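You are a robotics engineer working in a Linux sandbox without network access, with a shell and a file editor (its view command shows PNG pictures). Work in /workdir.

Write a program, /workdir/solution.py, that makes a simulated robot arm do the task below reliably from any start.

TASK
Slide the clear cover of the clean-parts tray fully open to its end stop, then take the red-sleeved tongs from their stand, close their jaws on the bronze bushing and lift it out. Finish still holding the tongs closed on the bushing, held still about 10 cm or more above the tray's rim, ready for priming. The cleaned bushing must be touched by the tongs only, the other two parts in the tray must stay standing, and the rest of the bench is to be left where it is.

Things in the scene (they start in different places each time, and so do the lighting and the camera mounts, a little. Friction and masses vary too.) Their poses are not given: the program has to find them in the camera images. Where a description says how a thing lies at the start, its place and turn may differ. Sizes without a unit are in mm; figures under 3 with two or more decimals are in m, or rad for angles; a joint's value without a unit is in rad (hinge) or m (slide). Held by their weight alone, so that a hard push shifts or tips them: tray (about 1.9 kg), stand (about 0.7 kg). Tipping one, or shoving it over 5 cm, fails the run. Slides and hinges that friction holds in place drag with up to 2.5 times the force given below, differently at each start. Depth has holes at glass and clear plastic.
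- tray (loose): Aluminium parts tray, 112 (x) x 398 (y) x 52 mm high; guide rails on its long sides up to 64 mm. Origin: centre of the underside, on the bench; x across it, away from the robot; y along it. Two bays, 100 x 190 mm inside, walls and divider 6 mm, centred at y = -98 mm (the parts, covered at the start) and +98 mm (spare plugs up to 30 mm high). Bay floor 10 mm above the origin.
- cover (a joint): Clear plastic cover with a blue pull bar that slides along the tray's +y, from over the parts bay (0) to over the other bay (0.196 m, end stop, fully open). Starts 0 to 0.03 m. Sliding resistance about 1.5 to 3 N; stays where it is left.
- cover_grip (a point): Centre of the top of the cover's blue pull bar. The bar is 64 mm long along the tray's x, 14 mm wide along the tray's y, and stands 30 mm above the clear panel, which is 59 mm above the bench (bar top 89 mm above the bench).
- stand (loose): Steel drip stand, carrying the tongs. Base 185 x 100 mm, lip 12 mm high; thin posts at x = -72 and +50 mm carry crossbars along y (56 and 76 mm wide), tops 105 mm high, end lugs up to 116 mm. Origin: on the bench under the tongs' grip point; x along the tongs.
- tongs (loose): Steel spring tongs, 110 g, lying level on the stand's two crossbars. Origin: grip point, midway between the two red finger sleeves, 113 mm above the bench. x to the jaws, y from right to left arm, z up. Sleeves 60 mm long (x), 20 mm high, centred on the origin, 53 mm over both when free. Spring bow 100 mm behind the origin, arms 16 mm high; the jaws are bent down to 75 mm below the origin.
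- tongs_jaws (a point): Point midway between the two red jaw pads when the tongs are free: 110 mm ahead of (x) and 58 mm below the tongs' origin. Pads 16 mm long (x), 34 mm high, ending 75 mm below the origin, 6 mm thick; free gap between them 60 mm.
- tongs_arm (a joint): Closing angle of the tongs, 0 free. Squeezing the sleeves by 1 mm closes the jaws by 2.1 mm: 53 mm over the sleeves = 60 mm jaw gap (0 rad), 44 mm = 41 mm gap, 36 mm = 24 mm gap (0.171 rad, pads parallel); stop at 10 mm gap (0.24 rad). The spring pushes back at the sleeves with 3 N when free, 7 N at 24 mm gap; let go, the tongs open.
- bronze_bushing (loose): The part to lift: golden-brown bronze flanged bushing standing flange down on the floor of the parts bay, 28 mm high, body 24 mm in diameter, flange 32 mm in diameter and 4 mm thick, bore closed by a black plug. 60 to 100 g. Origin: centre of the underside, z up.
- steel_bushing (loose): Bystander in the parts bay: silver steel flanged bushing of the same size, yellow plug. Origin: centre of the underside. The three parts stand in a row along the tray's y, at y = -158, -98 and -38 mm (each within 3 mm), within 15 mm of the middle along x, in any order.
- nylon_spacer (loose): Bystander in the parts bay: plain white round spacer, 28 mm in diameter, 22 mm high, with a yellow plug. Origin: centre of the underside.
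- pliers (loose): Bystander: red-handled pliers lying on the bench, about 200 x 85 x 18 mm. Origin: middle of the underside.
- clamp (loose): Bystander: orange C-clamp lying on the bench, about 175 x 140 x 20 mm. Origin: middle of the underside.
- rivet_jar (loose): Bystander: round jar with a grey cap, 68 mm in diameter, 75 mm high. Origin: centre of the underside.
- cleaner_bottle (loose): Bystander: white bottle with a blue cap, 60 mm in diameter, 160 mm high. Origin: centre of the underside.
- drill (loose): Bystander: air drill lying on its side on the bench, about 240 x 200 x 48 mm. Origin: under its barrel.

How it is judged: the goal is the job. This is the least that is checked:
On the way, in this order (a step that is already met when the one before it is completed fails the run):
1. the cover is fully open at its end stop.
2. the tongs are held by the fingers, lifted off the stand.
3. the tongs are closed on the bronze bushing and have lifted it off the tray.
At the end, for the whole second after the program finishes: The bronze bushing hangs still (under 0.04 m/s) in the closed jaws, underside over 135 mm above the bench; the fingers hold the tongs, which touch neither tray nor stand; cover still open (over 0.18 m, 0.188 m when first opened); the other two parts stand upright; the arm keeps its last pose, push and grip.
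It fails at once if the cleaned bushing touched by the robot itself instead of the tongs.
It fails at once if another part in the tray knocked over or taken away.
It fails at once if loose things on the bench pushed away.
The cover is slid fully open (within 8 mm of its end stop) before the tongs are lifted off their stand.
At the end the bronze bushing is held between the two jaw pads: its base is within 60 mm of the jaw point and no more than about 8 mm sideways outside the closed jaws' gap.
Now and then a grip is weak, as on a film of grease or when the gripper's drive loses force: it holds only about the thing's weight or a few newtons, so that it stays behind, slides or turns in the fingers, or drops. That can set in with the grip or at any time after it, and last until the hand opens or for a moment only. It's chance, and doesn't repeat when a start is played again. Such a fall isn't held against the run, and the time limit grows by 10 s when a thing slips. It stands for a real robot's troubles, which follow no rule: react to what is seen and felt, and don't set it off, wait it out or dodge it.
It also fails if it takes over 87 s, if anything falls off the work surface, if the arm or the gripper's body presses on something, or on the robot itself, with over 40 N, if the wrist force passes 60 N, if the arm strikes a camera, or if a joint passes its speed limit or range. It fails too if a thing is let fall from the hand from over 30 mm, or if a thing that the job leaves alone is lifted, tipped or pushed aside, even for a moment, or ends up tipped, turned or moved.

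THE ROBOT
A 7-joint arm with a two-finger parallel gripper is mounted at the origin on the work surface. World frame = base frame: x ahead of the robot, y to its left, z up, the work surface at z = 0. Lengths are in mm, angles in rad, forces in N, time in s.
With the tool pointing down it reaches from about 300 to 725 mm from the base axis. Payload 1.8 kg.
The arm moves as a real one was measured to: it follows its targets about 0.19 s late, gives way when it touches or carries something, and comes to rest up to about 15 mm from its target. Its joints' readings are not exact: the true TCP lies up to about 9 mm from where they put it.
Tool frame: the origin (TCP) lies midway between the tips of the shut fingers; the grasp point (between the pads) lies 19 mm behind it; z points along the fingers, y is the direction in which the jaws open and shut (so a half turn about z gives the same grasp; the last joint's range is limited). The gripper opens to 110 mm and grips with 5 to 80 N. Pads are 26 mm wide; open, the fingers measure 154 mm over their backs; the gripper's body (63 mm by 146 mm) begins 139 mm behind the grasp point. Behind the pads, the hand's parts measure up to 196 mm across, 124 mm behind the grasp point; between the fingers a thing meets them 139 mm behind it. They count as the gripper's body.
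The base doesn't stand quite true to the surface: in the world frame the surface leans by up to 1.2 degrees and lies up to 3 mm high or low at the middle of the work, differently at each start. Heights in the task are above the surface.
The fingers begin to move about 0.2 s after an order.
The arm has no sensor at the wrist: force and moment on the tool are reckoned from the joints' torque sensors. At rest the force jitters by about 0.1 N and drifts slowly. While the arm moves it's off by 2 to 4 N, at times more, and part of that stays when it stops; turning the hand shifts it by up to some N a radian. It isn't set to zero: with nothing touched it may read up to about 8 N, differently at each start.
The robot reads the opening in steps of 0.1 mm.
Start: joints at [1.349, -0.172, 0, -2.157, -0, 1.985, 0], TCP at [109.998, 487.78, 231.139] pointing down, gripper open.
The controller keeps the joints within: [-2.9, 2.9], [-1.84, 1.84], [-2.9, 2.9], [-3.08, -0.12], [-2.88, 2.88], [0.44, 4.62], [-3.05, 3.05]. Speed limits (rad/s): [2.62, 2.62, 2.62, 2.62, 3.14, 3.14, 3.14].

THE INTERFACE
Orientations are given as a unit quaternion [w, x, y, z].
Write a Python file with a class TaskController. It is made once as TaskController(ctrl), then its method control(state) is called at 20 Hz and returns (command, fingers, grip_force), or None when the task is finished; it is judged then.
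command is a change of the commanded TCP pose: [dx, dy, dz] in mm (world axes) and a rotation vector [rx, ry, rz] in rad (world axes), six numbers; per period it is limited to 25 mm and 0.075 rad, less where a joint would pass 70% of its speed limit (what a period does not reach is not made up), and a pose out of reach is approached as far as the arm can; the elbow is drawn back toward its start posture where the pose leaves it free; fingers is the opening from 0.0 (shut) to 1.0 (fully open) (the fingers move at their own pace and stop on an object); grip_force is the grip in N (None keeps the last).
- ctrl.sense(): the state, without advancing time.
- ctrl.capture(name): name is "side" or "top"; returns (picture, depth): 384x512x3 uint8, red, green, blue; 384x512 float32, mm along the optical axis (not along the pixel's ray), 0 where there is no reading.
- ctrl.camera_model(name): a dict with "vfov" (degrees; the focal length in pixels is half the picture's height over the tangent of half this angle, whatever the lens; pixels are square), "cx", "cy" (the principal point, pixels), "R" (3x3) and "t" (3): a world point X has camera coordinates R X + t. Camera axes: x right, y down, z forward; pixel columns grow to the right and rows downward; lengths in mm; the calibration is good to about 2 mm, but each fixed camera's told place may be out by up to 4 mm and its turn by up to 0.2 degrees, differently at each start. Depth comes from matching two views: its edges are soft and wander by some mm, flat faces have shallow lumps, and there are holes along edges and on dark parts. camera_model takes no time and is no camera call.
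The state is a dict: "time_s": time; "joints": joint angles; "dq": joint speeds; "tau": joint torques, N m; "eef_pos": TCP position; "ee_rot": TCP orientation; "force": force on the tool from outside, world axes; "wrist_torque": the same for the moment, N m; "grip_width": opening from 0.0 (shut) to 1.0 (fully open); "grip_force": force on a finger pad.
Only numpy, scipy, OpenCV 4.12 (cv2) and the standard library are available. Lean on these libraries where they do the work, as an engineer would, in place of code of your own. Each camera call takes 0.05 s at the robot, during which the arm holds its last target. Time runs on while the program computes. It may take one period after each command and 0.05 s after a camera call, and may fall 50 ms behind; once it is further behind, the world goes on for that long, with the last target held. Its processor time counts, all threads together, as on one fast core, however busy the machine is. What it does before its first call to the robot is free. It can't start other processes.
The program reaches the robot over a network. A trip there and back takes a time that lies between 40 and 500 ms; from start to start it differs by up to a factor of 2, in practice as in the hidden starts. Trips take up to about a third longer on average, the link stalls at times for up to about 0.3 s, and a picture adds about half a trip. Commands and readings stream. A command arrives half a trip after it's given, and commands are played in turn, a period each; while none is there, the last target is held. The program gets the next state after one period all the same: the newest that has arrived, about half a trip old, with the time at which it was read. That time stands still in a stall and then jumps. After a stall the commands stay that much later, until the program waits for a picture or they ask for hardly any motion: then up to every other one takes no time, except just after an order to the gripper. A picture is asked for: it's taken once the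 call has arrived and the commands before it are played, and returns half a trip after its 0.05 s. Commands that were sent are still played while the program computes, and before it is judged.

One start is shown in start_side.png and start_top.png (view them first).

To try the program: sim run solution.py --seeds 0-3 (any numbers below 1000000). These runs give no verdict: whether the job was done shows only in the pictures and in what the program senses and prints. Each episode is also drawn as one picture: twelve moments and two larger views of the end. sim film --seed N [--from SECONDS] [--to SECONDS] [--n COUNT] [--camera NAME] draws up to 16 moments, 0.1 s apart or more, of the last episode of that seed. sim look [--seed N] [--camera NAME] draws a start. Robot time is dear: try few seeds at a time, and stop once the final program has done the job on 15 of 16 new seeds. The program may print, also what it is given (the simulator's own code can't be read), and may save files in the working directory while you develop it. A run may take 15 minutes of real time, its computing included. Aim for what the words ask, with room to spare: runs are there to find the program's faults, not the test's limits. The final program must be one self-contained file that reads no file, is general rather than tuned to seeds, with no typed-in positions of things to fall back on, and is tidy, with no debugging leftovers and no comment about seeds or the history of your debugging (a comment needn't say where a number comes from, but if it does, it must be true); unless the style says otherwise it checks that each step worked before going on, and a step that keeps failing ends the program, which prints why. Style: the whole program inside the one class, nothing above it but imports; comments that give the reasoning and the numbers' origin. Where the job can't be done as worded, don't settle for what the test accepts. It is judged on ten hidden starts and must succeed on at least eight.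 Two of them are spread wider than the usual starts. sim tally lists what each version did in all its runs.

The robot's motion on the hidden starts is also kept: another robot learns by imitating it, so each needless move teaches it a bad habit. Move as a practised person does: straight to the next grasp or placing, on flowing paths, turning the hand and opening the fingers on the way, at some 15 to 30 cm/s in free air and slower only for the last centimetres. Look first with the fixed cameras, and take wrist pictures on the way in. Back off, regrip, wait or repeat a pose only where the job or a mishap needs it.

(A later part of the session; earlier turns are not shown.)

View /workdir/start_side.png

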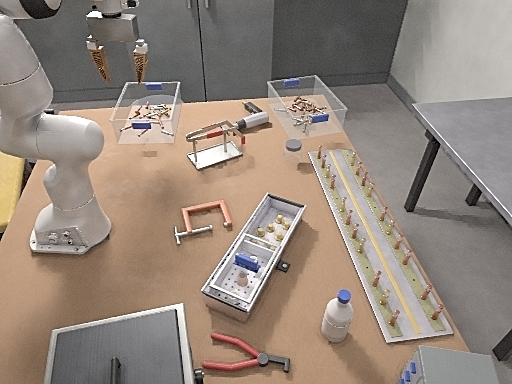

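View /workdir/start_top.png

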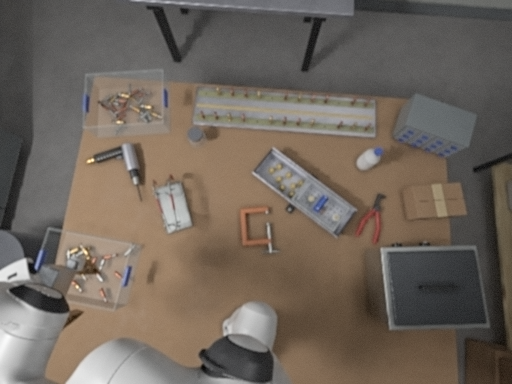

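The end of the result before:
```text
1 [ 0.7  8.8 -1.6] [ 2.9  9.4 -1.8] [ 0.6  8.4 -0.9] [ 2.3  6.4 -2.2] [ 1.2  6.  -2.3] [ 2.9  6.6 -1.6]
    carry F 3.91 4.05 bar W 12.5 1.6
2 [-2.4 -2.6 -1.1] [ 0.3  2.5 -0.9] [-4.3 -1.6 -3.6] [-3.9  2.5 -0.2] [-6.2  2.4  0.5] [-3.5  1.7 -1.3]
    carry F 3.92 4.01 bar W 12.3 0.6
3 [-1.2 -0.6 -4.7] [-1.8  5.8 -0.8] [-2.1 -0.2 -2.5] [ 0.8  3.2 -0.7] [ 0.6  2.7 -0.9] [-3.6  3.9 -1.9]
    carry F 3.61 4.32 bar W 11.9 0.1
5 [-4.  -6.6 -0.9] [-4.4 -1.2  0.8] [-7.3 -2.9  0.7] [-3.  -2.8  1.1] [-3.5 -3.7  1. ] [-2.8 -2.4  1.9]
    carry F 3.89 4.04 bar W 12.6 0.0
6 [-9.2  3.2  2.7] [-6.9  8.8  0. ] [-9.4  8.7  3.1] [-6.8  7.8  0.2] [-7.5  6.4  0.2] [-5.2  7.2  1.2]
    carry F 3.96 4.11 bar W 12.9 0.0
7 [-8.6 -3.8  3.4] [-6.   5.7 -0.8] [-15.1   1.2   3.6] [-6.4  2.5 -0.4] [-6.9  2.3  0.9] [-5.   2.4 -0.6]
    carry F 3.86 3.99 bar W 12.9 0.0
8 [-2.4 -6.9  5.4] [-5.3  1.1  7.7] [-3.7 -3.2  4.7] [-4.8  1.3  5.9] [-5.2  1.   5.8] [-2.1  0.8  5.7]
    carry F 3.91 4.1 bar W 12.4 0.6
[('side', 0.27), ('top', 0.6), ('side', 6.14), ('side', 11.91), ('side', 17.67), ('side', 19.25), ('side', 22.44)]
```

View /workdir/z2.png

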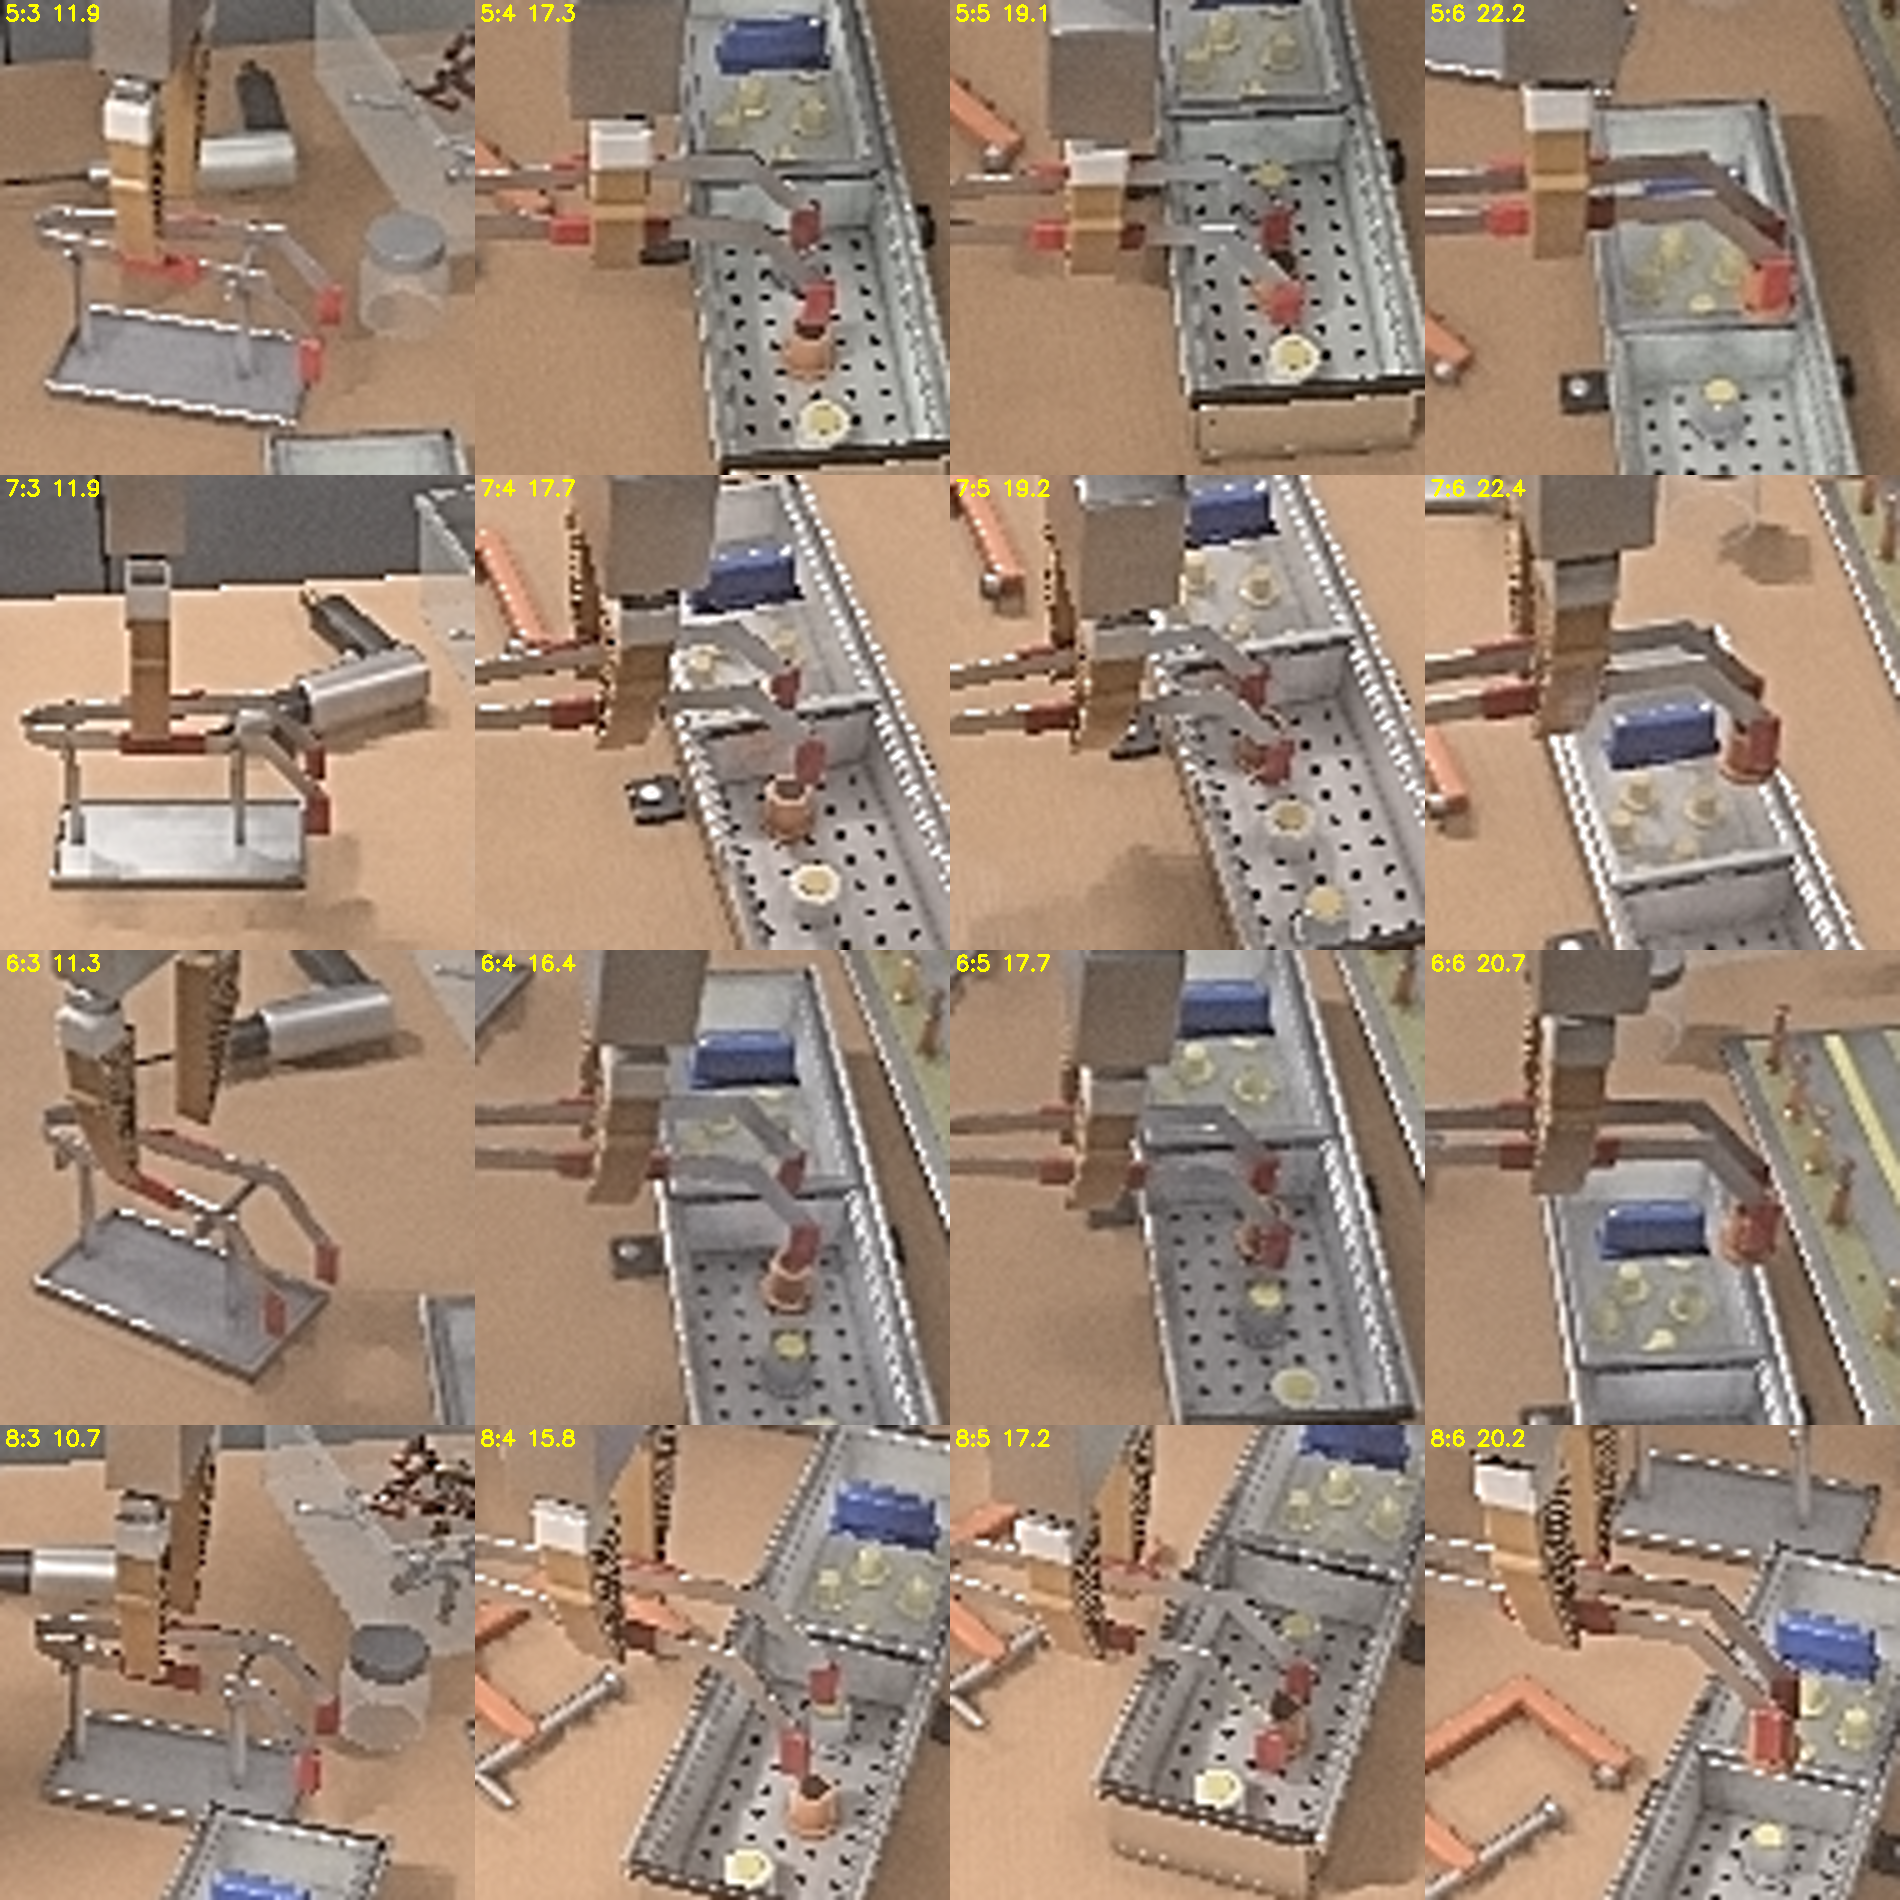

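```bash
cd /workdir; cat > src.py <<'E'
import itertools
from collections import deque

import cv2
import numpy as np
from scipy.ndimage import map_coordinates
from scipy.optimize import least_squares
from scipy.spatial.transform import Rotation as Rot


class TaskController:
    """Opens the tray's cover, takes the tongs and lifts the bronze bushing with them.

    Lengths are in mm. Positions are in the bench frame: the world as the side camera sees it,
    levelled so that the bench is z = 0. The cameras and the joint readings each err by several
    mm, more than the 16 mm jaw pads forgive, so hand, tongs and bushing are all measured in that
    one camera and its own error cancels. The top camera helps to find things and to judge turns.

    The hand frame is the tool frame turned over (z up along the fingers), so that it lines up
    with the frame of the tongs it holds. The job is a generator yielding one command a period.
    """

    DT = 0.05
    UP = np.array([0.0, 0.0, 1.0])
    FLIP = np.diag([1.0, -1.0, -1.0])
    CORNERS = np.array(list(itertools.product((-1.0, 1.0), repeat=3)))

    # Boxes as (centre, size). The tray's long walls with their rails, and its end walls, as
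    # described; the gripper's housing in the hand frame, as measured in depth pictures.
    TRAY = np.array([[53, 0, 32, 6, 398, 64], [-53, 0, 32, 6, 398, 64],
                     [0, 196, 26, 112, 6, 52], [0, -196, 26, 112, 6, 52]], float)
    HOUSING = np.array([[2, 0, 189, 50, 146, 72]], float)

    BAR_OPEN = 98.0  # the pull bar's y in the tray at the end stop: the middle of the spare bay
    GRASP = np.array([0.0, 0.0, 20.0])  # where the sleeves go: mid pad, behind the fingertips
    JAW_TIP = np.array([110.0, 0.0, -75.0])  # midway between the jaw pads' lower ends
    # Points on the tongs' red parts (sleeves, pads) and on their steel arms, for searching.
    RED_MARKS = np.array([[x, s * y, z] for s in (-1, 1) for x, y, z in
                          ((-22, 22, 5), (0, 24, 5), (22, 26, 5), (110, 33, -50), (110, 33, -66))], float)
    ARM_MARKS = np.array([[x, s * y, z] for s in (-1, 1) for x, y, z in
                          ((-100, 12, 0), (-65, 17, 0), (0, 23, 0), (60, 28, 0), (88, 30, -24))], float)

    # This opening leaves a 46 mm jaw gap: 11 mm to spare on each side of the 24 mm bushing and as
    # much again to its neighbours. The tongs' spring then presses on the fingers with 4 N.
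    CARRY_WIDTH = 47.5
    # Under 45 N the fingers were measured to stop at 33.3 mm with the bushing's body in the jaws.
    # Empty jaws close 7 mm further; the range's upper end allows for the flange or a lying part.
    TONGS_GRIP = 45.0
    LOADED = (30.5, 42.0)
    # Height of the bushing's underside at the end: 10 cm over the 64 mm rails, and a margin.
    SHOW_HEIGHT = 180.0

    def __init__(self, ctrl):
        self.ctrl = ctrl
        self.state = ctrl.sense()
        self.history = deque([self.state], maxlen=40)
        self.cams = {}
        self.offset = np.zeros(3)  # where the camera sees the hand, less where the joints put it
        self.width, self.grip = 110.0, 15.0
        self.bushing = None
        self.steps = self.job()

    def control(self, state):
        self.state = state
        if state["time_s"] > self.history[-1]["time_s"]:
            self.history.append(state)
        try:
            return next(self.steps, None)
        except RuntimeError as reason:
            self.report(f"Stopped: {reason}.")
            return None

    def report(self, text):
        print(f"{self.state['time_s']:.1f} s: {text}")

    def note(self, *a):  #D
        with np.printoptions(precision=2, suppress=True):  #D
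            print("%.1f" % self.state["time_s"], *[round(float(x), 2) if isinstance(x, (float, np.floating)) else x for x in a])  #D
  #D
    # ---------------------------------------------------------------------------- the job

    def job(self):
        self.survey()
        # The look on the way down to the tongs also shows the cover and the uncovered parts.
        for _ in range(3):
            yield from self.slide_cover()
            view = yield from self.reach_tongs()
            if self.cover_is_open(view):
                break
            self.report("The cover is short of its end stop.")
        else:
            raise RuntimeError("the cover does not open fully")
        self.find_bushing(view)
        yield from self.take_tongs()

        for _ in range(5):
            outcome = yield from self.pick_bushing()
            if outcome == "done":
                return
            self.report(f"Mishap: {outcome}.")
            if not self.holding():
                yield from self.fetch_fallen_tongs()
            elif outcome == "the grip is weak":
                yield from self.regrip_at_stand()
        raise RuntimeError("the bushing could not be lifted in five tries")

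    def survey(self):
        """Find hand, tray, pull bar and tongs while the arm is still out of the way."""
        side, top = self.look("side"), self.look("top")
        self.tilt, self.origin = side["tilt"], side["origin"]
        self.ref, self.ref_R = self.hand()
        self.cmd, self.cmd_R = self.ref.copy(), self.ref_R.copy()
        self.measure_hand(side)

        pose, bar = self.find_tray(top)
        trays = [self.fit_tray(view, pose) for view in (side, top)]
        self.tray = np.r_[trays[0][:2], (trays[0][2] + trays[1][2]) / 2]
        # The cameras see the bar from opposite sides and err in opposite directions. Their mean
        # is used, and the side camera's departure from it is kept for checking the cover later.
        along = self.rz(self.tray[2])[:2, 1]
        bar_y = [(self.fit_bar(view, bar) - tray[:2]) @ along for view, tray in zip((side, top), trays)]
        self.bar_y = np.mean(bar_y)
        self.bar_bias = self.bar_y - bar_y[0]

        start = self.search_stand(side, top)
        (in_side, match), (in_top, _) = (self.fit_on_stand(view, start) for view in (side, top))
        if match < 0.7:
            raise RuntimeError("the tongs are not in view")
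        self.stand = np.r_[in_side[:2], (in_side[2] + in_top[2]) / 2]
        self.tongs, self.tongs_R = self.on_stand(self.stand)

        # Move the top camera into the side camera's frame; keep the scene for spotting changes.
        shift = np.r_[(in_side - in_top + trays[0] - trays[1])[:2] / 2, 0]
        for cam in (self.cams["top"], top):
            cam.update(eye=cam["eye"] + shift, t=cam["t"] - cam["R"] @ shift)
        self.first_views = side, top
        self.note("tray", self.tray, self.bar_y, self.bar_bias, "tongs", self.stand, match, in_side[2] - in_top[2], shift)  #D

    def slide_cover(self):
        R = self.rz(self.tray[2])
        along = R[:, 1]
        # Fingertips halfway down the bar (59 to 89 mm). The fingers close along the slide, so
        # one of them pushes the bar and nothing depends on friction.
        bar = self.on_tray(0, self.bar_y, 75)
        self.width, self.grip = 60.0, 15.0
        yield from self.move(self.arch(bar, 185), R)
        yield from self.settle(bar, np.zeros(3), (14, 14, 6))
        yield from self.close_to(20.0, 150.0)
        self.width = 0.0
        yield from self.hold(3)
        self.measure_hand(self.look("side"))
        yield from self.hold(1)
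        self.note("bar", self.opening(), self.hand()[0] - bar)  #D

        # The arm is soft (about 0.45 N/mm) and trails its target by 10 to 20 mm under the cover's
        # drag, while the tray itself slides at about 10 N. So the way left is taken from the
        # measured hand, less the commands of the last 0.4 s that do not show yet, and the stop is
        # met at a creep and recognised by the hand stalling.
        stop = self.on_tray(0, self.BAR_OPEN, 75)
        speed, pending = 0.0, deque(maxlen=8)
        for _ in range(160):
            here = self.hand()[0]
            left = (stop - here) @ along + max(0.0, self.opening() - 14) / 2
            lead = (self.ref - here) @ along
            if left < -5 or (left < 7 and self.speed(0.15) < 3) or lead - sum(pending) > 45:
                break
            speed = min(np.clip(3.0 * (left - sum(pending)), 18, 170), speed + 30)
            pending.append(speed * self.DT)
            self.ref = self.ref + along * pending[-1]
            yield self.command()
        self.note("stop", left, lead)  #D
        # Take the push off while the fingers open, or the hand would spring forward.
        self.width = 60.0
        for _ in range(3):
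            self.ref = self.ref - along * lead / 3
            yield self.command()

    def cover_is_open(self, view):
        self.tray[:2] = self.fit_tray(view, self.tray)[:2]
        ys = np.arange(-self.BAR_OPEN, self.BAR_OPEN + 6, 2.0)
        line = np.array([self.on_tray(0, y, 74) for y in ys])
        blue = self.sample(view, cv2.GaussianBlur(view["blue"], (0, 0), 3.0), line)
        bar = self.fit_bar(view, line[blue.argmax(), :2])
        self.bar_y = (bar - self.tray[:2]) @ self.rz(self.tray[2])[:2, 1] + self.bar_bias
        self.note("cover", self.bar_y, self.tray)  #D
        # This reading scatters by about 2 mm; the job allows 8.
        return self.bar_y > self.BAR_OPEN - 5.5

    def reach_tongs(self):
        """Bring the open fingers just above the sleeves and measure the hand there."""
        above = self.tongs + self.tongs_R @ (self.UP * 40 - self.GRASP)
        self.width = 80.0
        yield from self.move(self.arch(above, 180), self.tongs_R, landing=120)
        yield from self.hold(5)
        view = self.look("side")
        self.measure_hand(view)
        return view

    def take_tongs(self):
        # The stand's lugs leave the tongs about 5 mm of play; more would push the stand.
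        yield from self.descend(self.tongs, self.GRASP, (7, 3.5, 5))
        self.grip = self.TONGS_GRIP
        for _ in range(3):
            self.width = 60.0
            yield from self.hold(2)
            yield from self.close_to(self.CARRY_WIDTH, 45.0)
            yield from self.wait_for(lambda: self.opening() < self.CARRY_WIDTH + 1.5, 20)
            if self.opening() < self.CARRY_WIDTH + 1.5:
                break
            self.report("The fingers do not squeeze the tongs.")
            self.width = 80.0
            yield from self.hold(10)
        else:
            raise RuntimeError("the fingers cannot squeeze the tongs")
        p, R = self.hand()
        x, _, z = (self.tongs - p) @ R
        self.held = np.array([x, 0.0, z, 0.0])  # the tongs in the hand: origin, and pitch (jaws down)
        self.note("held", (self.tongs - p) @ R, self.opening(), self.state["grip_force"])  #D

    def pick_bushing(self):
        """One try at carrying the tongs over and lifting the bushing. Returns how it went."""
        # Look from where the pads clear the rails by 14 mm. On the way, at 205, they clear the
        # stand (116) by 30.
        R, tip = self.level_tongs(self.rz(self.tray[2]), self.JAW_TIP)
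        above = np.r_[self.bushing[:2], 78] - R @ tip
        if not (yield from self.move(self.arch(above, 205), R, going=self.holding)):
            return "the tongs slipped out"
        yield from self.hold(5)
        view = self.look("side")
        if not self.holding():
            return "the tongs slipped out"
        self.measure_hand(view)
        if not self.measure_held(view) or self.opening() > self.CARRY_WIDTH + 2.5:
            return "the grip is weak"

        tip = self.in_hand(self.held, self.JAW_TIP)
        if not (yield from self.descend(self.bushing, tip, (4, 6, 5), going=self.holding)):
            return "the jaws did not reach the bushing"
        # The jaws move 2.1 times as fast as the fingers: close gently, so as not to knock it over.
        yield from self.close_to(35.0, 25.0)
        self.width = 0.0
        yield from self.hold(6)
        yield from self.wait_for(lambda: self.state["grip_force"] > 0.7 * self.TONGS_GRIP, 14)
        self.note("closed", self.opening(), self.state["grip_force"])  #D
        if self.loaded() and (yield from self.lift_bushing()):
            return "done"
        if not self.holding():
            return "the tongs slipped out"

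        missed = self.opening() < self.LOADED[0]
        if self.loaded():
            yield from self.set_bushing_down()
        self.width = self.CARRY_WIDTH
        yield from self.hold(6)
        if not missed:
            return "the grip is weak"
        yield from self.move([np.r_[self.ref[:2], max(self.ref[2], 230)]], self.ref_R)
        yield from self.hold(5)
        self.find_bushing(self.look("side"))
        return "the jaws are empty"

    def lift_bushing(self):
        """Lift until the camera shows the loaded jaws high enough and steady in the hand."""
        for _ in range(4):
            p, R = self.hand()
            # The bushing's underside hangs 11 mm below the pads' ends.
            height = (p + R @ self.in_hand(self.held, self.JAW_TIP))[2] - 11
            if height < self.SHOW_HEIGHT - 10:
                goal = self.ref + self.UP * (self.SHOW_HEIGHT - height + 3)
                if not (yield from self.move([goal], self.ref_R, 200, 200, going=self.loaded)):
                    return False
            yield from self.come_to_rest()
            view = self.look("side")
            if not self.loaded():
                return False
            steady = self.measure_held(view)
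            p, R = self.hand()
            height = (p + R @ self.in_hand(self.held, self.JAW_TIP))[2] - 11
            if steady and height >= self.SHOW_HEIGHT - 10:
                self.report(f"Done: the bushing hangs in the tongs {height:.0f} mm above the bench.")
                return True
        return False

    # ---------------------------------------------------------------------------- mishaps

    def set_bushing_down(self):
        R, tip = self.level_tongs(self.rz(self.tray[2]), self.JAW_TIP)
        yield from self.move(self.arch(self.bushing + self.UP * 60 - R @ tip, 0), R, going=self.holding)
        yield from self.come_to_rest()
        yield from self.descend(self.bushing, tip, (8, 8, 5), going=self.holding)

    def regrip_at_stand(self):
        """A weak grip may last until the hand opens: lay the tongs on the stand and take them anew."""
        origin, stand_R = self.on_stand(self.stand)
        R, point = self.level_tongs(stand_R, np.zeros(3))
        above = origin + self.UP * 95 - R @ point
        if (yield from self.move(self.arch(above, 230), R, going=self.holding)):
            yield from self.hold(5)
            self.measure_hand(self.look("side"))
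            yield from self.descend(origin + self.UP * 2, point, (6, 4, 4), going=self.holding)
        yield from self.fetch_fallen_tongs()

    def fetch_fallen_tongs(self):
        """Find the tongs where they have come to rest, on the stand or elsewhere, and take them."""
        self.width = 80.0
        yield from self.hold(6)
        lost_at = self.hand()[0]
        on_stand = False
        if np.linalg.norm(lost_at[:2] - self.stand[:2]) < 120:
            yield from self.move([np.r_[self.ref[:2], max(self.ref[2], 170)]], self.ref_R)
            yield from self.hold(5)
            pose, match = self.fit_on_stand(self.look("side"), self.stand)
            on_stand = match > 0.88 and np.all(abs(pose - self.stand) < (25, 25, 0.2))
            self.note("stand?", pose, match)  #D
        if on_stand:
            self.stand = pose
            self.tongs, self.tongs_R = self.on_stand(pose)
        else:
            # Swing 0.8 rad to the left of the spot, which takes the arm out of both cameras' way.
            bearing = np.arctan2(lost_at[1], lost_at[0]) + 0.8
            yield from self.move(self.arch(self.rz(bearing) @ [480, 0, 240], 240), self.rz(bearing - 0.8), landing=200)
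            yield from self.hold(5)
            self.tongs, self.tongs_R = self.search_fallen(self.look("side"), self.look("top"), lost_at)
        view = yield from self.reach_tongs()
        self.tray[:2] = self.fit_tray(view, self.tray)[:2]
        self.find_bushing(view)
        yield from self.take_tongs()

    # ---------------------------------------------------------------------------- frames and senses

    @staticmethod
    def rz(yaw):
        c, s = np.cos(yaw), np.sin(yaw)
        return np.array([[c, -s, 0], [s, c, 0], [0, 0, 1.0]])

    @staticmethod
    def ry(pitch):
        c, s = np.cos(pitch), np.sin(pitch)
        return np.array([[c, 0, s], [0, 1.0, 0], [-s, 0, c]])

    def on_tray(self, x, y, z):
        return np.array([self.tray[0], self.tray[1], 0.0]) + self.rz(self.tray[2]) @ [x, y, z]

    def on_stand(self, pose):
        return np.array([pose[0], pose[1], 113.0]), self.rz(pose[2])

    def in_hand(self, held, points):
        return held[:3] + points @ self.ry(held[3]).T

    def level_tongs(self, tongs_R, point):
        """The hand's turn that gives the tongs this turn, and a point of the tongs in the hand frame.

        Beyond 0.5 rad of lean the wrist would come too near the bench or the robot's base.
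        """
        return tongs_R @ self.ry(-np.clip(self.held[3], -0.5, 0.5)), self.in_hand(self.held, point)

    def hand(self):
        R = Rot.from_quat(self.state["ee_rot"], scalar_first=True).as_matrix()
        return (self.state["eef_pos"] - self.origin) @ self.tilt + self.offset, self.tilt.T @ R @ self.FLIP

    def opening(self):
        return 110.0 * self.state["grip_width"]

    def speed(self, window):
        now = self.history[-1]
        for old in reversed(self.history):
            elapsed = now["time_s"] - old["time_s"]
            if elapsed >= window - 0.01:
                return np.linalg.norm(now["eef_pos"] - old["eef_pos"]) / elapsed
        return 0.0

    def holding(self):
        """The tongs' spring presses on the fingers with at least 3 N, and keeps them 27 mm apart."""
        force = max(state["grip_force"] for state in (self.state, *list(self.history)[-3:]))
        return self.opening() > 22 and force > 1.0

    def loaded(self):
        return self.holding() and self.LOADED[0] < self.opening() < self.LOADED[1]

    # ---------------------------------------------------------------------------- motion

    def command(self):
        """The step that takes the commanded pose to the reference, kept within the arm's limits."""
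        step = self.ref - self.offset - self.cmd
        step = step / max(1.0, np.linalg.norm(step) / 20)
        turn = Rot.from_matrix(self.ref_R @ self.cmd_R.T).as_rotvec()
        turn = turn / max(1.0, np.linalg.norm(turn) / 0.06)
        self.cmd, self.cmd_R = self.cmd + step, Rot.from_rotvec(turn).as_matrix() @ self.cmd_R
        return np.r_[self.tilt @ step, self.tilt @ turn], self.width / 110.0, self.grip

    def hold(self, periods):
        for _ in range(periods):
            yield self.command()

    def wait_for(self, condition, periods):
        for _ in range(periods):
            if condition():
                return
            yield self.command()

    def come_to_rest(self):
        yield from self.hold(6)
        yield from self.wait_for(lambda: self.speed(0.1) < 15, 20)

    def close_to(self, width, rate):
        while self.width > width:
            self.width = max(width, self.width - rate * self.DT)
            yield self.command()

    def arch(self, goal, height):
        """Way points up to a travelling height, across, and straight down to the goal."""
        if np.linalg.norm(goal[:2] - self.ref[:2]) < 15 and self.ref[2] > goal[2]:
            return [goal]
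        rise = [np.r_[self.ref[:2], height]] if self.ref[2] < height - 10 else []
        drop = [np.r_[goal[:2], height]] if goal[2] < height - 10 else []
        return rise + drop + [goal]

    def plan(self, via, speed, landing, angle):
        """Round the corners and time the path. Returns a point and a share of the turn per period."""
        pts = [self.ref] + list(via)
        path = [pts[0][None]]
        u = np.linspace(0, 1, 25)[:, None]
        for a, b, c in zip(pts, pts[1:], pts[2:]):
            ends = []
            for other in (a, c):
                # Over a third of each rise or drop stays straight, to clear what stands beside it.
                length = np.linalg.norm(other - b) + 1e-9
                steep = abs(other[2] - b[2]) > 0.7 * length
                cut = min(0.62 * length, 70) if steep else min(0.38 * length, 110)
                ends.append(b + (other - b) * cut / length)
            path.append((1 - u) ** 2 * ends[0] + 2 * u * (1 - u) * b + u ** 2 * ends[1])
        path = np.vstack(path + [pts[-1][None]])
        arc = np.r_[0, np.cumsum(np.linalg.norm(np.diff(path, axis=0), axis=1) + 1e-6)]
        s = np.linspace(0, arc[-1], int(arc[-1] / 2) + 4)
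        path = np.stack([np.interp(s, arc, path[:, k]) for k in range(3)], 1)

        # The hand turns in mid path, clear of both ends, at no more than 1 rad/s.
        begin, end = min(0.35 * s[-1], 70), s[-1] - min(0.2 * s[-1], 70)
        ds, accel = s[1], 700.0
        bend = np.linalg.norm(np.gradient(np.gradient(path, ds, axis=0), ds, axis=0), axis=1)
        v = np.minimum(min(speed, (end - begin) / (1.5 * angle + 1e-9)), np.sqrt(accel / (bend + 1e-9)))
        v = np.where(s > s[-1] - 20, np.minimum(v, landing), v)
        v[0] = v[-1] = 0
        for order in (range(1, len(s)), range(len(s) - 2, -1, -1)):
            for i in order:
                v[i] = min(v[i], np.sqrt(v[i - order.step] ** 2 + 2 * accel * ds))
        t = np.r_[0, np.cumsum(2 * ds / (v[1:] + v[:-1]))]
        at = np.interp(np.arange(1, int(t[-1] / self.DT) + 2) * self.DT, t, s)
        share = np.clip((at - begin) / (end - begin), 0, 1)
        return np.stack([np.interp(at, s, path[:, k]) for k in range(3)], 1), share ** 2 * (3 - 2 * share)

    def move(self, via, R, speed=280.0, landing=70.0, going=lambda: True):
        """Follow way points while turning the hand to R. Returns False if `going` cut it short."""
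        start_R = self.ref_R
        self.goal = via[-1]  #D
        turn = Rot.from_matrix(R @ start_R.T).as_rotvec()
        for point, share in zip(*self.plan(via, speed, landing, np.linalg.norm(turn))):
            if not going():
                return False
            self.ref, self.ref_R = point, Rot.from_rotvec(turn * share).as_matrix() @ start_R
            yield self.command()
        return True

    def miss(self, target, point):
        p, R = self.hand()
        return target - p - R @ point

    def descend(self, target, point, tolerance, going=lambda: True):
        """From rest above a target, bring a point of the hand frame down onto it.

        Joint friction leaves the arm some mm off its command, but much the same after two
        descents in a row. So the move is made relative to the measured pose. Feeding the error
        back continuously would only hunt in the friction's dead band.
        """
        goal = self.ref + self.miss(target, point)
        axis = self.ref_R[:, 2]
        lined_up = goal + axis * 0.7 * ((self.ref - goal) @ axis)
        return ((yield from self.move([lined_up, goal], self.ref_R, 110, going=going))
                and (yield from self.settle(target, point, tolerance, going)))

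    def settle(self, target, point, tolerance, going=lambda: True):
        """Check that the point has arrived, nudging the arm only if it has not."""
        for _ in range(4):
            yield from self.come_to_rest()
            miss = self.miss(target, point)
            self.note("miss", miss @ self.ref_R)  #D
            if not going():
                return False
            if np.all(abs(miss @ self.ref_R) < tolerance):
                return True
            yield from self.move([self.ref + np.clip(miss, -10, 10)], self.ref_R)
            yield from self.hold(3)
        raise RuntimeError("the arm does not reach its target")

    # ---------------------------------------------------------------------------- pictures

    def set_up_camera(self, name, rgb, depth):
        """Fit the bench's plane and restate the camera's calibration with that plane at z = 0."""
        model = self.ctrl.camera_model(name)
        R, t = np.array(model["R"], float), np.array(model["t"], float)
        f = depth.shape[0] / 2 / np.tan(np.radians(model["vfov"]) / 2)
        v, u = np.indices(depth.shape)
        rays = np.stack([(u - model["cx"]) / f, (v - model["cy"]) / f, np.ones(u.shape)], -1)
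        pts = (rays[::3, ::3] * depth[::3, ::3, None] - t) @ R
        reach = np.hypot(pts[..., 0], pts[..., 1])
        ok = (depth[::3, ::3] > 0) & (reach < 750) & (pts[..., 0] > 200) & (abs(pts[..., 2]) < 25)
        pts, colours = pts[ok], rgb[::3, ::3][ok]
        A = np.c_[pts[:, :2], np.ones(len(pts))]
        flat = np.ones(len(pts), bool)
        for tolerance in (10, 6, 4, 4, 4):
            plane = np.linalg.lstsq(A[flat], pts[flat, 2], rcond=None)[0]
            flat = abs(pts[:, 2] - A @ plane) < tolerance
        tilt = Rot.from_rotvec([plane[1], -plane[0], 0]).as_matrix()
        origin = np.array([0, 0, plane[2]])
        r, g, b = np.median(colours[flat], axis=0)
        R, t = R @ tilt, R @ origin + t
        self.cams[name] = dict(R=R, t=t, f=f, c=np.array([model["cx"], model["cy"]]), eye=-R.T @ t,
                               rays=(rays @ R).astype(np.float32), tilt=tilt, origin=origin,
                               bench_hue=float((r - g) / max(g - b, 10.0)))

    def look(self, name):
        """Take a picture: the camera's model with a point cloud and the colour maps in use."""
        rgb, depth = self.ctrl.capture(name)
        self.state = self.ctrl.sense()
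        if name not in self.cams:
            self.set_up_camera(name, rgb, depth)
        cam = self.cams[name]
        r, g, b = cv2.split(rgb.astype(np.float32))
        # Zero for greys and for the tan bench under this light; near 1 for red, lit or shaded.
        red = np.clip((r - g - cam["bench_hue"] * np.maximum(g - b, 0) - 4) / (0.3 * r + 20), 0, 1)
        return dict(cam, pts=cam["rays"] * depth[..., None] + cam["eye"].astype(np.float32), seen=depth > 0,
                    rgb=rgb,  #D
                    red=red, bright=r, warm=np.maximum(r - g, 0), blue=np.maximum(b - np.maximum(r, g), 0))

    @staticmethod
    def project(view, pts):
        q = pts @ view["R"].T + view["t"]
        return q[..., :2] / q[..., 2:] * view["f"] + view["c"]

    def sample(self, view, image, pts):
        uv = self.project(view, pts)
        return map_coordinates(image, [uv[..., 1], uv[..., 0]], order=1)

    def box(self, centre, size):
        return np.array(centre, float) + self.CORNERS * size / 2

    @staticmethod
    def box_distance(pts, boxes):
        """Signed distance from each point to the nearest of the boxes."""
        q = abs(pts[:, None] - boxes[:, :3]) - boxes[:, 3:] / 2
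        return (np.linalg.norm(np.maximum(q, 0), axis=2) + np.minimum(q.max(2), 0)).min(1)

    def fit_outline(self, pictures, shapes, start, steps):
        """Adjust parameters until a drawn model matches colour maps, to a fraction of a pixel.

        `pictures` holds (view, colour map) pairs. `shapes(view, parameters)` lists convex solids
        from back to front as (corners, ink): ink 1 has the colour, ink 0 hides what is behind.
        `steps` are parameter changes worth about 1 mm. Returns the parameters and the correlation.
        """
        p, steps = np.array(start, float), np.array(steps, float)
        windows = []
        for view, image in pictures:
            uv = np.vstack([self.project(view, s) for s, ink in shapes(view, p) if ink])
            size = np.array(image.shape[::-1])
            lo = np.clip(np.floor(uv.min(0)).astype(int) - 8, 0, size - 8)
            hi = np.clip(np.ceil(uv.max(0)).astype(int) + 9, lo + 8, size)
            windows.append((view, lo, image[lo[1]:hi[1], lo[0]:hi[0]]))

        def draw(view, lo, patch, p):
            # Drawn four times as fine as the picture, with corners in sixteenths of that.
            canvas = np.zeros((patch.shape[0] * 4, patch.shape[1] * 4), np.uint8)
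            for s, ink in shapes(view, p):
                fine = ((self.project(view, s) - lo + 0.5) * 4 - 0.5) * 16
                cv2.fillConvexPoly(canvas, cv2.convexHull(fine.round().astype(np.int32)), 255 * ink, cv2.LINE_8, 4)
            return cv2.resize(canvas, patch.shape[::-1], interpolation=cv2.INTER_AREA).astype(np.float32)

        def flatten(images, blur):
            rows = [cv2.GaussianBlur(image, (0, 0), blur).ravel() for image in images]
            return np.concatenate([row / (np.linalg.norm(row) + 1e-6) for row in rows])

        # First heavily blurred, to pull in from some pixels away. The model gets the camera's own
        # softness, about 0.8 pixel, on top.
        for blur in (2.0, 0.7):
            target = flatten([patch for _, _, patch in windows], blur)

            def error(d):
                return flatten([draw(*w, p + d * steps) for w in windows], np.hypot(blur, 0.8)) - target

            def slope(d):
                return np.stack([error(d + e) - error(d - e) for e in np.eye(len(d))], 1) / 2

            fit = least_squares(error, np.zeros(len(p)), slope, x_scale=4.0, max_nfev=6, ftol=2e-3)
            p = p + fit.x * steps
        self.dbg = [(w[1], w[2], draw(*w, p)) for w in windows]  #D
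        return p, 1 - fit.cost / len(windows)

    def measure_hand(self, view):
        """Fit the gripper's housing in depth to learn how far the joint readings are out here."""
        p, R = self.hand()
        pts = (view["pts"][view["seen"] & (view["pts"][..., 2] > p[2] + 100)] - p) @ R
        shift = np.zeros(3)
        for margin in (16, 6):
            # Leave out the fingers' mounts below the housing and the flange on top of it.
            q = pts - shift
            housing = (q[:, 2] > 163) & ((q[:, 2] < 215) | (np.hypot(q[:, 0], q[:, 1]) > 45))
            near = pts[housing & (abs(self.box_distance(q, self.HOUSING)) < margin)]
            if len(near) < 100:
                return
            near = near[::1 + len(near) // 700]
            # The small pull towards no change settles directions that the visible faces leave open.
            shift = least_squares(lambda d: np.r_[self.box_distance(near - d, self.HOUSING), 0.5 * d], shift,
                                  loss="soft_l1", f_scale=1.5, x_scale=5.0, ftol=1e-3, max_nfev=12).x
        self.offset = self.offset + R @ shift
        self.ref = self.ref + R @ shift
        self.note("offset", self.offset, len(near))  #D

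    def find_tray(self, top):
        """Of the blue patches at the pull bar's height, take the one with a tray's rim around it."""
        z = top["pts"][..., 2]
        mask = (top["blue"] > 15) & top["seen"] & (z > 65) & (z < 100)
        count, labels, stats, _ = cv2.connectedComponentsWithStats(mask.astype(np.uint8))
        rim = cv2.GaussianBlur((top["seen"] & (abs(z - 52) < 18)).astype(np.float32), (0, 0), 1.0)
        marks = np.array([[x, y, 58] for x in (-53, 53) for y in range(-190, 191, 20)]
                         + [[x, y, 55] for x in range(-40, 41, 10) for y in (-196, 196)], float)
        best, found = 0.5, None
        for k in range(1, count):
            if stats[k, cv2.CC_STAT_AREA] < 25:
                continue
            bar = top["pts"][labels == k].mean(0) * [1, 1, 0]
            for yaw in np.radians(np.arange(-90, 90, 2)):
                R = self.rz(yaw)
                origins = bar + np.arange(60, 106, 5.0)[:, None] * R[:, 1]
                score = self.sample(top, rim, origins[:, None] + marks @ R.T).mean(1)
                if score.max() > best:
                    best, found = score.max(), (np.r_[origins[score.argmax(), :2], yaw], bar[:2])
        if found is None:
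            raise RuntimeError("the tray is not in view")
        self.note("tray score", best)  #D
        return found

    def fit_tray(self, view, pose):
        """Refine the tray's (x, y, yaw) on the depth points along its rim."""
        pts = view["pts"][view["seen"] & (abs(view["pts"][..., 2] - 52) < 16)]

        def local(pts, pose):
            return (pts - [pose[0], pose[1], 0]) @ self.rz(pose[2])

        for _ in range(2):
            x, y = abs(local(pts, pose)).T[:2]
            near = pts[(x < 72) & (y < 215) & ((y > 185) | (x > 40))]
            near = near[::1 + len(near) // 800]
            pose = least_squares(lambda p: self.box_distance(local(near, p), self.TRAY), pose, loss="soft_l1",
                                 f_scale=3.0, x_scale=(1, 1, 0.005), ftol=1e-3, max_nfev=10).x
        return pose

    def fit_bar(self, view, xy):
        bar = self.box((0, 0, 74), (64, 14, 30)) @ self.rz(self.tray[2]).T
        return self.fit_outline([(view, view["blue"])], lambda _, p: [(bar + [p[0], p[1], 0], 1)], xy, (1, 1))[0]

    def tongs_shapes(self, view, origin, R, width=53.0):
        """The tongs' red parts and the steel that hides them, at a given width over the sleeves.

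        Each arm is laid out from the bow, 100 mm behind the origin; they are parallel at 36 mm.
        """
        near = 1 if (view["eye"] - origin) @ R[:, 1] > 0 else -1
        sleeve = self.box((100, 1, 0), (60, 4, 20)), 1
        arm = self.box((85, -1.5, 0), (170, 3, 16)), 0
        neck = np.array([[x, y, z] for y in (-3, 0) for x, z in ((170, 8), (162, -8), (207, -38), (200, -48))]), 0
        pad = self.box((210, 0, -58), (16, 6, 34)), 1
        shapes = []
        for side, parts in ((-near, (sleeve, arm, neck, pad)), (near, (arm, neck, sleeve, pad))):
            spread = self.rz(side * (width - 36) / 200)
            shapes += [(((pts * [1, side, 1]) @ spread.T + [-100, 15 * side, 0]) @ R.T + origin, ink)
                       for pts, ink in parts]
        return shapes

    def search_stand(self, side, top):
        """Rough (x, y, yaw) of the tongs: what both cameras see as red at the sleeves' height."""
        gx, gy = np.mgrid[150:800:4.0, -600:600:4.0]
        grid = np.stack([gx, gy, np.full(gx.shape, 116.0)], -1).reshape(-1, 3)
        maps = [(view, cv2.GaussianBlur(view["red"], (0, 0), 1.0)) for view in (side, top)]
        both = np.minimum(*[self.sample(view, red, grid) for view, red in maps])
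        sleeves = grid[np.argsort(-both)[:200]] - 3 * self.UP
        best, found = -1, None
        for yaw in np.radians(np.arange(-180, 180, 5)):
            R = self.rz(yaw)
            origins = np.vstack([sleeves + R[:, 1] * 24, sleeves - R[:, 1] * 24])
            pts = origins[:, None] + self.RED_MARKS @ R.T
            score = sum(np.sqrt(self.sample(view, red, pts)).mean(1) for view, red in maps)
            if score.max() > best:
                best, found = score.max(), np.r_[origins[score.argmax(), :2], yaw]
        return found

    def fit_on_stand(self, view, start):
        return self.fit_outline([(view, view["red"])], lambda v, p: self.tongs_shapes(v, *self.on_stand(p)),
                                start, (1, 1, 0.012))

    def search_fallen(self, side, top, near):
        """Full pose of tongs that fell near a spot, from what is newly red and newly raised there."""
        reds, raised = [], []
        for view, first in zip((side, top), self.first_views):
            # The first pictures serve as the empty scene once the tongs are blanked out of them.
            old_red, old_z = first["red"].copy(), np.where(first["seen"], first["pts"][..., 2], 0)
            origin, R = self.on_stand(self.stand)
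            hull = self.project(first, self.box((5, 0, -33), (250, 100, 100)) @ R.T + origin)
            for image in (old_red, old_z):
                cv2.fillConvexPoly(image, cv2.convexHull(hull.astype(np.int32)), 0)
            reds.append((view, view["red"] * (cv2.dilate(old_red, np.ones((3, 3))) < 0.25)))
            new = np.where(view["seen"], view["pts"][..., 2] - old_z > 7, first["seen"])
            raised.append((view, cv2.GaussianBlur(new.astype(np.float32), (0, 0), 1.5)))
        soft = [(view, np.sqrt(cv2.GaussianBlur(red, (0, 0), 1.5))) for view, red in reds]

        grid = np.mgrid[-260:261:6.0, -300:301:6.0, 8:135:6.0].reshape(3, -1).T + [near[0], near[1], 0]
        both = np.prod([self.sample(view, red, grid) for view, red in soft], axis=0)
        spots = []
        for point in grid[np.argsort(-both)[:400]]:
            if len(spots) < 36 and all(np.linalg.norm(point - spot) > 8 for spot in spots):
                spots.append(point)

        # Each spot may be either sleeve. Try every heading, with the leans that resting on the
        # bench, the tray or the stand can give.
        turns = Rot.from_euler("ZYX", list(itertools.product(
            range(-180, 180, 10), range(-45, 31, 15), (-90, -60, -30, 0, 30, 60, 90, 180))), degrees=True).as_matrix()
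        guesses = []
        for R in np.array_split(turns, 36):
            origins = np.array(spots)[None, :, None] + R[:, None, None, :, 1] * np.array([-24, 24])[:, None]
            origins = origins.reshape(len(R), -1, 3)
            score = 0
            for marks, maps, weight in ((self.RED_MARKS, soft, 1.0), (self.ARM_MARKS, raised, 0.5)):
                pts = origins[:, :, None] + (marks @ R.transpose(0, 2, 1))[:, None]
                score = score + weight * sum(self.sample(view, image, pts).mean(2) for view, image in maps)
                score = score - (pts[..., 2].min(2) < -8)
            i, j = np.unravel_index(score.argmax(), score.shape)
            guesses.append((score[i, j], origins[i, j], R[i]))

        fits = []
        for _, origin, R in sorted(guesses, key=lambda guess: -guess[0])[:4]:
            def pose(p):
                return p[:3], Rot.from_rotvec(p[3:]).as_matrix() @ R

            p, match = self.fit_outline(reds, lambda view, p: self.tongs_shapes(view, *pose(p)),
                                        np.r_[origin, 0, 0, 0], (1, 1, 1, 0.02, 0.02, 0.02))
            fits.append((match, *pose(p)))
            self.note("fallen", _, origin, Rot.from_matrix(R).as_euler("ZYX", True), match, p[:3], Rot.from_matrix(pose(p)[1]).as_euler("ZYX", True))  #D
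        match, origin, R = max(fits, key=lambda fit: fit[0])
        if match < 0.5:
            raise RuntimeError("the fallen tongs cannot be found")
        if R[2, 2] < 0.6:
            raise RuntimeError("the fallen tongs lie on their side or back, where the sleeves cannot be gripped")
        return origin, R

    def measure_held(self, view):
        """Update the tongs' pose in the hand. Returns False if they have slid or turned."""
        p, R = self.hand()
        width = self.opening()
        near = np.sign((view["eye"] - p) @ R[:, 1])
        # The nearer finger, with its taper as measured in depth, hides the middle of the sleeves.
        finger = np.array([[x, near * (width / 2 + thickness), z] for x in (-12, 12)
                           for thickness, z in ((0, 0), (4, 0), (22, 40), (36, 80), (0, 80))]) @ R.T + p
        # Red things down on the bench (pliers, clamp) are masked by their height.
        high = (view["pts"][..., 2] > 45) | ~view["seen"]
        red = view["red"] * cv2.dilate(high.astype(np.uint8), np.ones((3, 3)))

        def fit(held, free):
            held = held.copy()

            def shapes(_, q):
                held[free] = q
                return self.tongs_shapes(view, p + R @ held[:3], R @ self.ry(held[3]), width) + [(finger, 0)]

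            held[free], match = self.fit_outline([(view, red)], shapes, held[free], np.array([1, 1, 1, 0.012])[free])
            return held, match

        # One view cannot tell "farther" from "higher". The height is known well from the grasp,
        # while the tongs can sit a little askew, so a small difference is mostly put down to y.
        before = self.held
        held, _ = fit(before, [0, 1])
        held[1] = np.clip(0.7 * held[1], -4, 4)
        held, match = fit(held, [0, 2, 3])
        if match < 0.72:
            marks = self.RED_MARKS * [1, width / 53, 1]
            trials = np.array(list(itertools.product(range(-20, 21, 5), [0], range(-5, 36, 5), np.arange(-1.5, 1.5, 0.05))))
            pts = np.array([self.in_hand(trial, marks) for trial in trials]) @ R.T + p
            score = np.sqrt(self.sample(view, cv2.GaussianBlur(red, (0, 0), 1.5), pts)).mean(1)
            held, match = max((held, match), fit(trials[score.argmax()], [0, 2, 3]), key=lambda fit: fit[1])
        self.held = held
        moved = np.linalg.norm(self.in_hand(held, self.JAW_TIP) - self.in_hand(before, self.JAW_TIP))
        self.note("in hand", held, match, moved)  #D
        return match > 0.55 and moved < 18 and held[2] > 8

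    def find_bushing(self, view):
        """Set where the pads' lower ends must go to take the bushing."""
        gx, gy = np.mgrid[-42:42.1:1.0, -186:-10:1.0]
        floor = np.stack([gx, gy, np.zeros(gx.shape)], -1) @ self.rz(self.tray[2]).T + self.on_tray(0, 0, 0)
        radius = np.hypot(*np.mgrid[-13:14, -13:14])

        def mean_over(region, channel, height):
            plan_view = self.sample(view, view[channel], floor + self.UP * height)
            return cv2.filter2D(plan_view, -1, region.astype(np.float32) / region.sum())

        # Standing, its top (38 mm up) is a dark plug in a warm ring; the other parts' plugs are yellow.
        plug, ring = radius < 7, (radius > 9) & (radius < 12.5)
        dark = 1 - mean_over(plug, "bright", 38) / (mean_over(ring, "bright", 38) + 5)
        score = np.maximum(dark, 0) * mean_over(ring, "warm", 38)
        i = np.unravel_index(score.argmax(), score.shape)
        # The pads stop 11 mm above the bay's floor: over the flange, with 17 mm of the body to hold.
        found = floor[i] + self.UP * 21
        self.note("bushing", gx[i], gy[i], score[i], dark[i], found)  #D
        if self.bushing is None:
            if score[i] < 3:
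                raise RuntimeError("the bronze bushing is not to be seen in the parts bay")
        elif score[i] < 3 or np.linalg.norm(found - self.bushing) > 6:
            # It has been moved and may be lying down: go for the middle of the bronze, and lower.
            warm = mean_over(radius < 13, "warm", 24)
            j = np.unravel_index(warm.argmax(), warm.shape)
            self.note("blob", gx[j], gy[j], warm[j])  #D
            if warm[j] < 15:
                raise RuntimeError("the bronze bushing is no longer to be seen in the parts bay")
            if score[i] < 3 or np.linalg.norm(floor[j] - floor[i]) > 8:
                # The open jaws, 58 mm over their backs, have to fit inside the bay.
                found = self.on_tray(np.clip(gx[j], -34, 38), np.clip(gy[j], -161, -35), 15)
        self.bushing = found
E
cat > mk.sh <<'E'
cd /workdir; grep -v '#D$' src.py > solution.py
E
python3 - <<'E'
s=open('/workdir/tail.py').read()
s=s.replace("s._f='/workdir/logs/r%03d.pkl'%len([f for f in _os.listdir('/workdir/logs') if f.endswith('pkl')]); print(s._f)","s._f=None")
s=s.replace("s._fh=open(s._f,'wb');","""
        for k in range(10,999):
            try: s._fh=open('/workdir/logs/r%03d.pkl'%k,'xb'); break
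            except FileExistsError: pass
        print('log',k)
       """)
s=s.replace("        e=(st,r","        if r is not None and hasattr(s,'inject'): r=s.inject(st,r)\n        e=(st,r")
open('/workdir/tail.py','w').write(s)
E
cat > run.sh <<'E'
cd /workdir; cat src.py tail.py $2 > dev.py; sim run dev.py --seeds $1 | grep -v "drawn\|printed"
E
cat > rp.py <<'E'
import sys,time
from ld import *;from src import *
def start(k):
    c=C(k);T=TaskController(c);ol=T.look
    def L(n):
        if c.pics[c.i][0]!=n: c.i+=1
        return ol(n)
    T.look=L;T.survey();return c,T
if __name__=='__main__':
  for k in (1,2,3,5,6,7,8):
    c,T=start(k);c.i=3;v=T.look('side');T.measure_hand(v);T.cover_is_open(v);T.find_bushing(v);T.held=np.array([0,0,20,0.])
    for c.i in (4,6):
        v=T.look('side')
        if c.i==4: T.measure_hand(v)
        t=time.time();T.measure_held(v)
E
python3 rp.py | grep -v offset
```

```text
0.6 tray score 0.79
0.6 tray [ 610.56 -172.63    0.07] -82.07 3.12 tongs [506.4  229.68  -0.27] 0.96 -0.03 [3.68 8.55 0.  ]
11.9 cover 101.11 [ 611.12 -170.03    0.07]
11.9 bushing -15.0 -101.0 8.6 0.47 [ 602.73 -271.79   21.  ]
16.4 in hand [-1.58  0.43 19.33 -0.03] 0.85 2.45
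24.0 in hand [-0.97  0.09 19.33 -0.03] 0.9 0.7
0.6 tray score 0.77
0.6 tray [ 573.64 -109.39   -0.33] -89.93 1.85 tongs [509.31 365.75  -0.32] 0.95 -0.03 [ 5.72 -5.53  0.  ]
11.8 cover 98.23 [ 573.74 -109.62   -0.33]
11.8 bushing -1.0 -96.0 11.14 0.53 [ 541.65 -200.1    21.  ]
17.6 in hand [ 1.22 -3.04 19.18  0.02] 0.92 4.62
22.6 in hand [ 2.6  -2.4  17.36  0.01] 0.95 2.55
0.5 tray score 0.78
0.5 tray [ 602.95 -229.44   -0.19] -84.37 1.28 tongs [526.84 309.31  -0.4 ] 0.95 -0.04 [0.76 1.25 0.  ]
12.5 cover 97.65 [ 602.94 -228.89   -0.19]
12.5 bushing -8.0 -161.0 11.46 0.57 [ 564.05 -385.32   21.  ]
18.2 in hand [-0.65  1.49 21.13  0.01] 0.89 2.28
25.4 in hand [ 1.41  0.5  21.31  0.  ] 0.94 3.12
0.5 tray score 0.79
0.5 tray [581.34 -83.41  -0.08] -88.05 1.95 tongs [491.16 274.34  -0.39] 0.97 -0.0 [ 0.01 -2.01  0.  ]
11.9 cover 95.04 [582.2  -80.55  -0.08]
11.9 bushing -1.0 -101.0 12.42 0.49 [ 573.08 -181.15   21.  ]
17.3 in hand [-5.6   3.15 21.47 -0.01] 0.9 6.31
22.2 in hand [-4.6   1.79 22.16 -0.02] 0.92 2.95
0.4 tray score 0.74
0.4 tray [633.78 -61.63  -0.07] -72.9 1.45 tongs [422.22 235.26  -0.67] 0.94 -0.05 [-4.51  5.93  0.  ]
11.3 cover 100.05 [634.09 -62.04  -0.07]
11.3 bushing 12.0 -40.0 7.32 0.42 [ 643.46 -102.74   21.  ]
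16.4 in hand [ 1.62  2.36 23.16  0.05] 0.92 3.56
20.7 in hand [ 1.72  1.68 23.92  0.04] 0.92 1.89
0.6 tray score 0.77
0.6 tray [ 585.5  -112.53    0.08] -90.72 2.95 tongs [419.92 358.65  -0.09] 0.96 -0.01 [-9.01  1.33  0.  ]
11.9 cover 98.42 [ 584.95 -113.16    0.08]
11.9 bushing -7.0 -38.0 10.76 0.43 [ 580.83 -151.58   21.  ]
17.7 in hand [-5.95  4.   23.79 -0.  ] 0.92 8.12
22.4 in hand [-4.99  0.92 24.57  0.02] 0.89 3.57
0.4 tray score 0.79
0.4 tray [512.48 -41.41  -0.43] -97.18 1.61 tongs [527.22 269.18  -0.41] 0.98 0.0 [ 3.78 -2.07  0.  ]
10.7 cover 95.84 [512.82 -41.64  -0.43]
10.7 bushing 13.0 -102.0 13.6 0.49 [ 481.82 -139.68   21.  ]
15.8 in hand [ 1.65  1.63 21.47  0.01] 0.89 1.83
20.2 in hand [ 3.34 -1.37 21.24  0.01] 0.91 3.55
```

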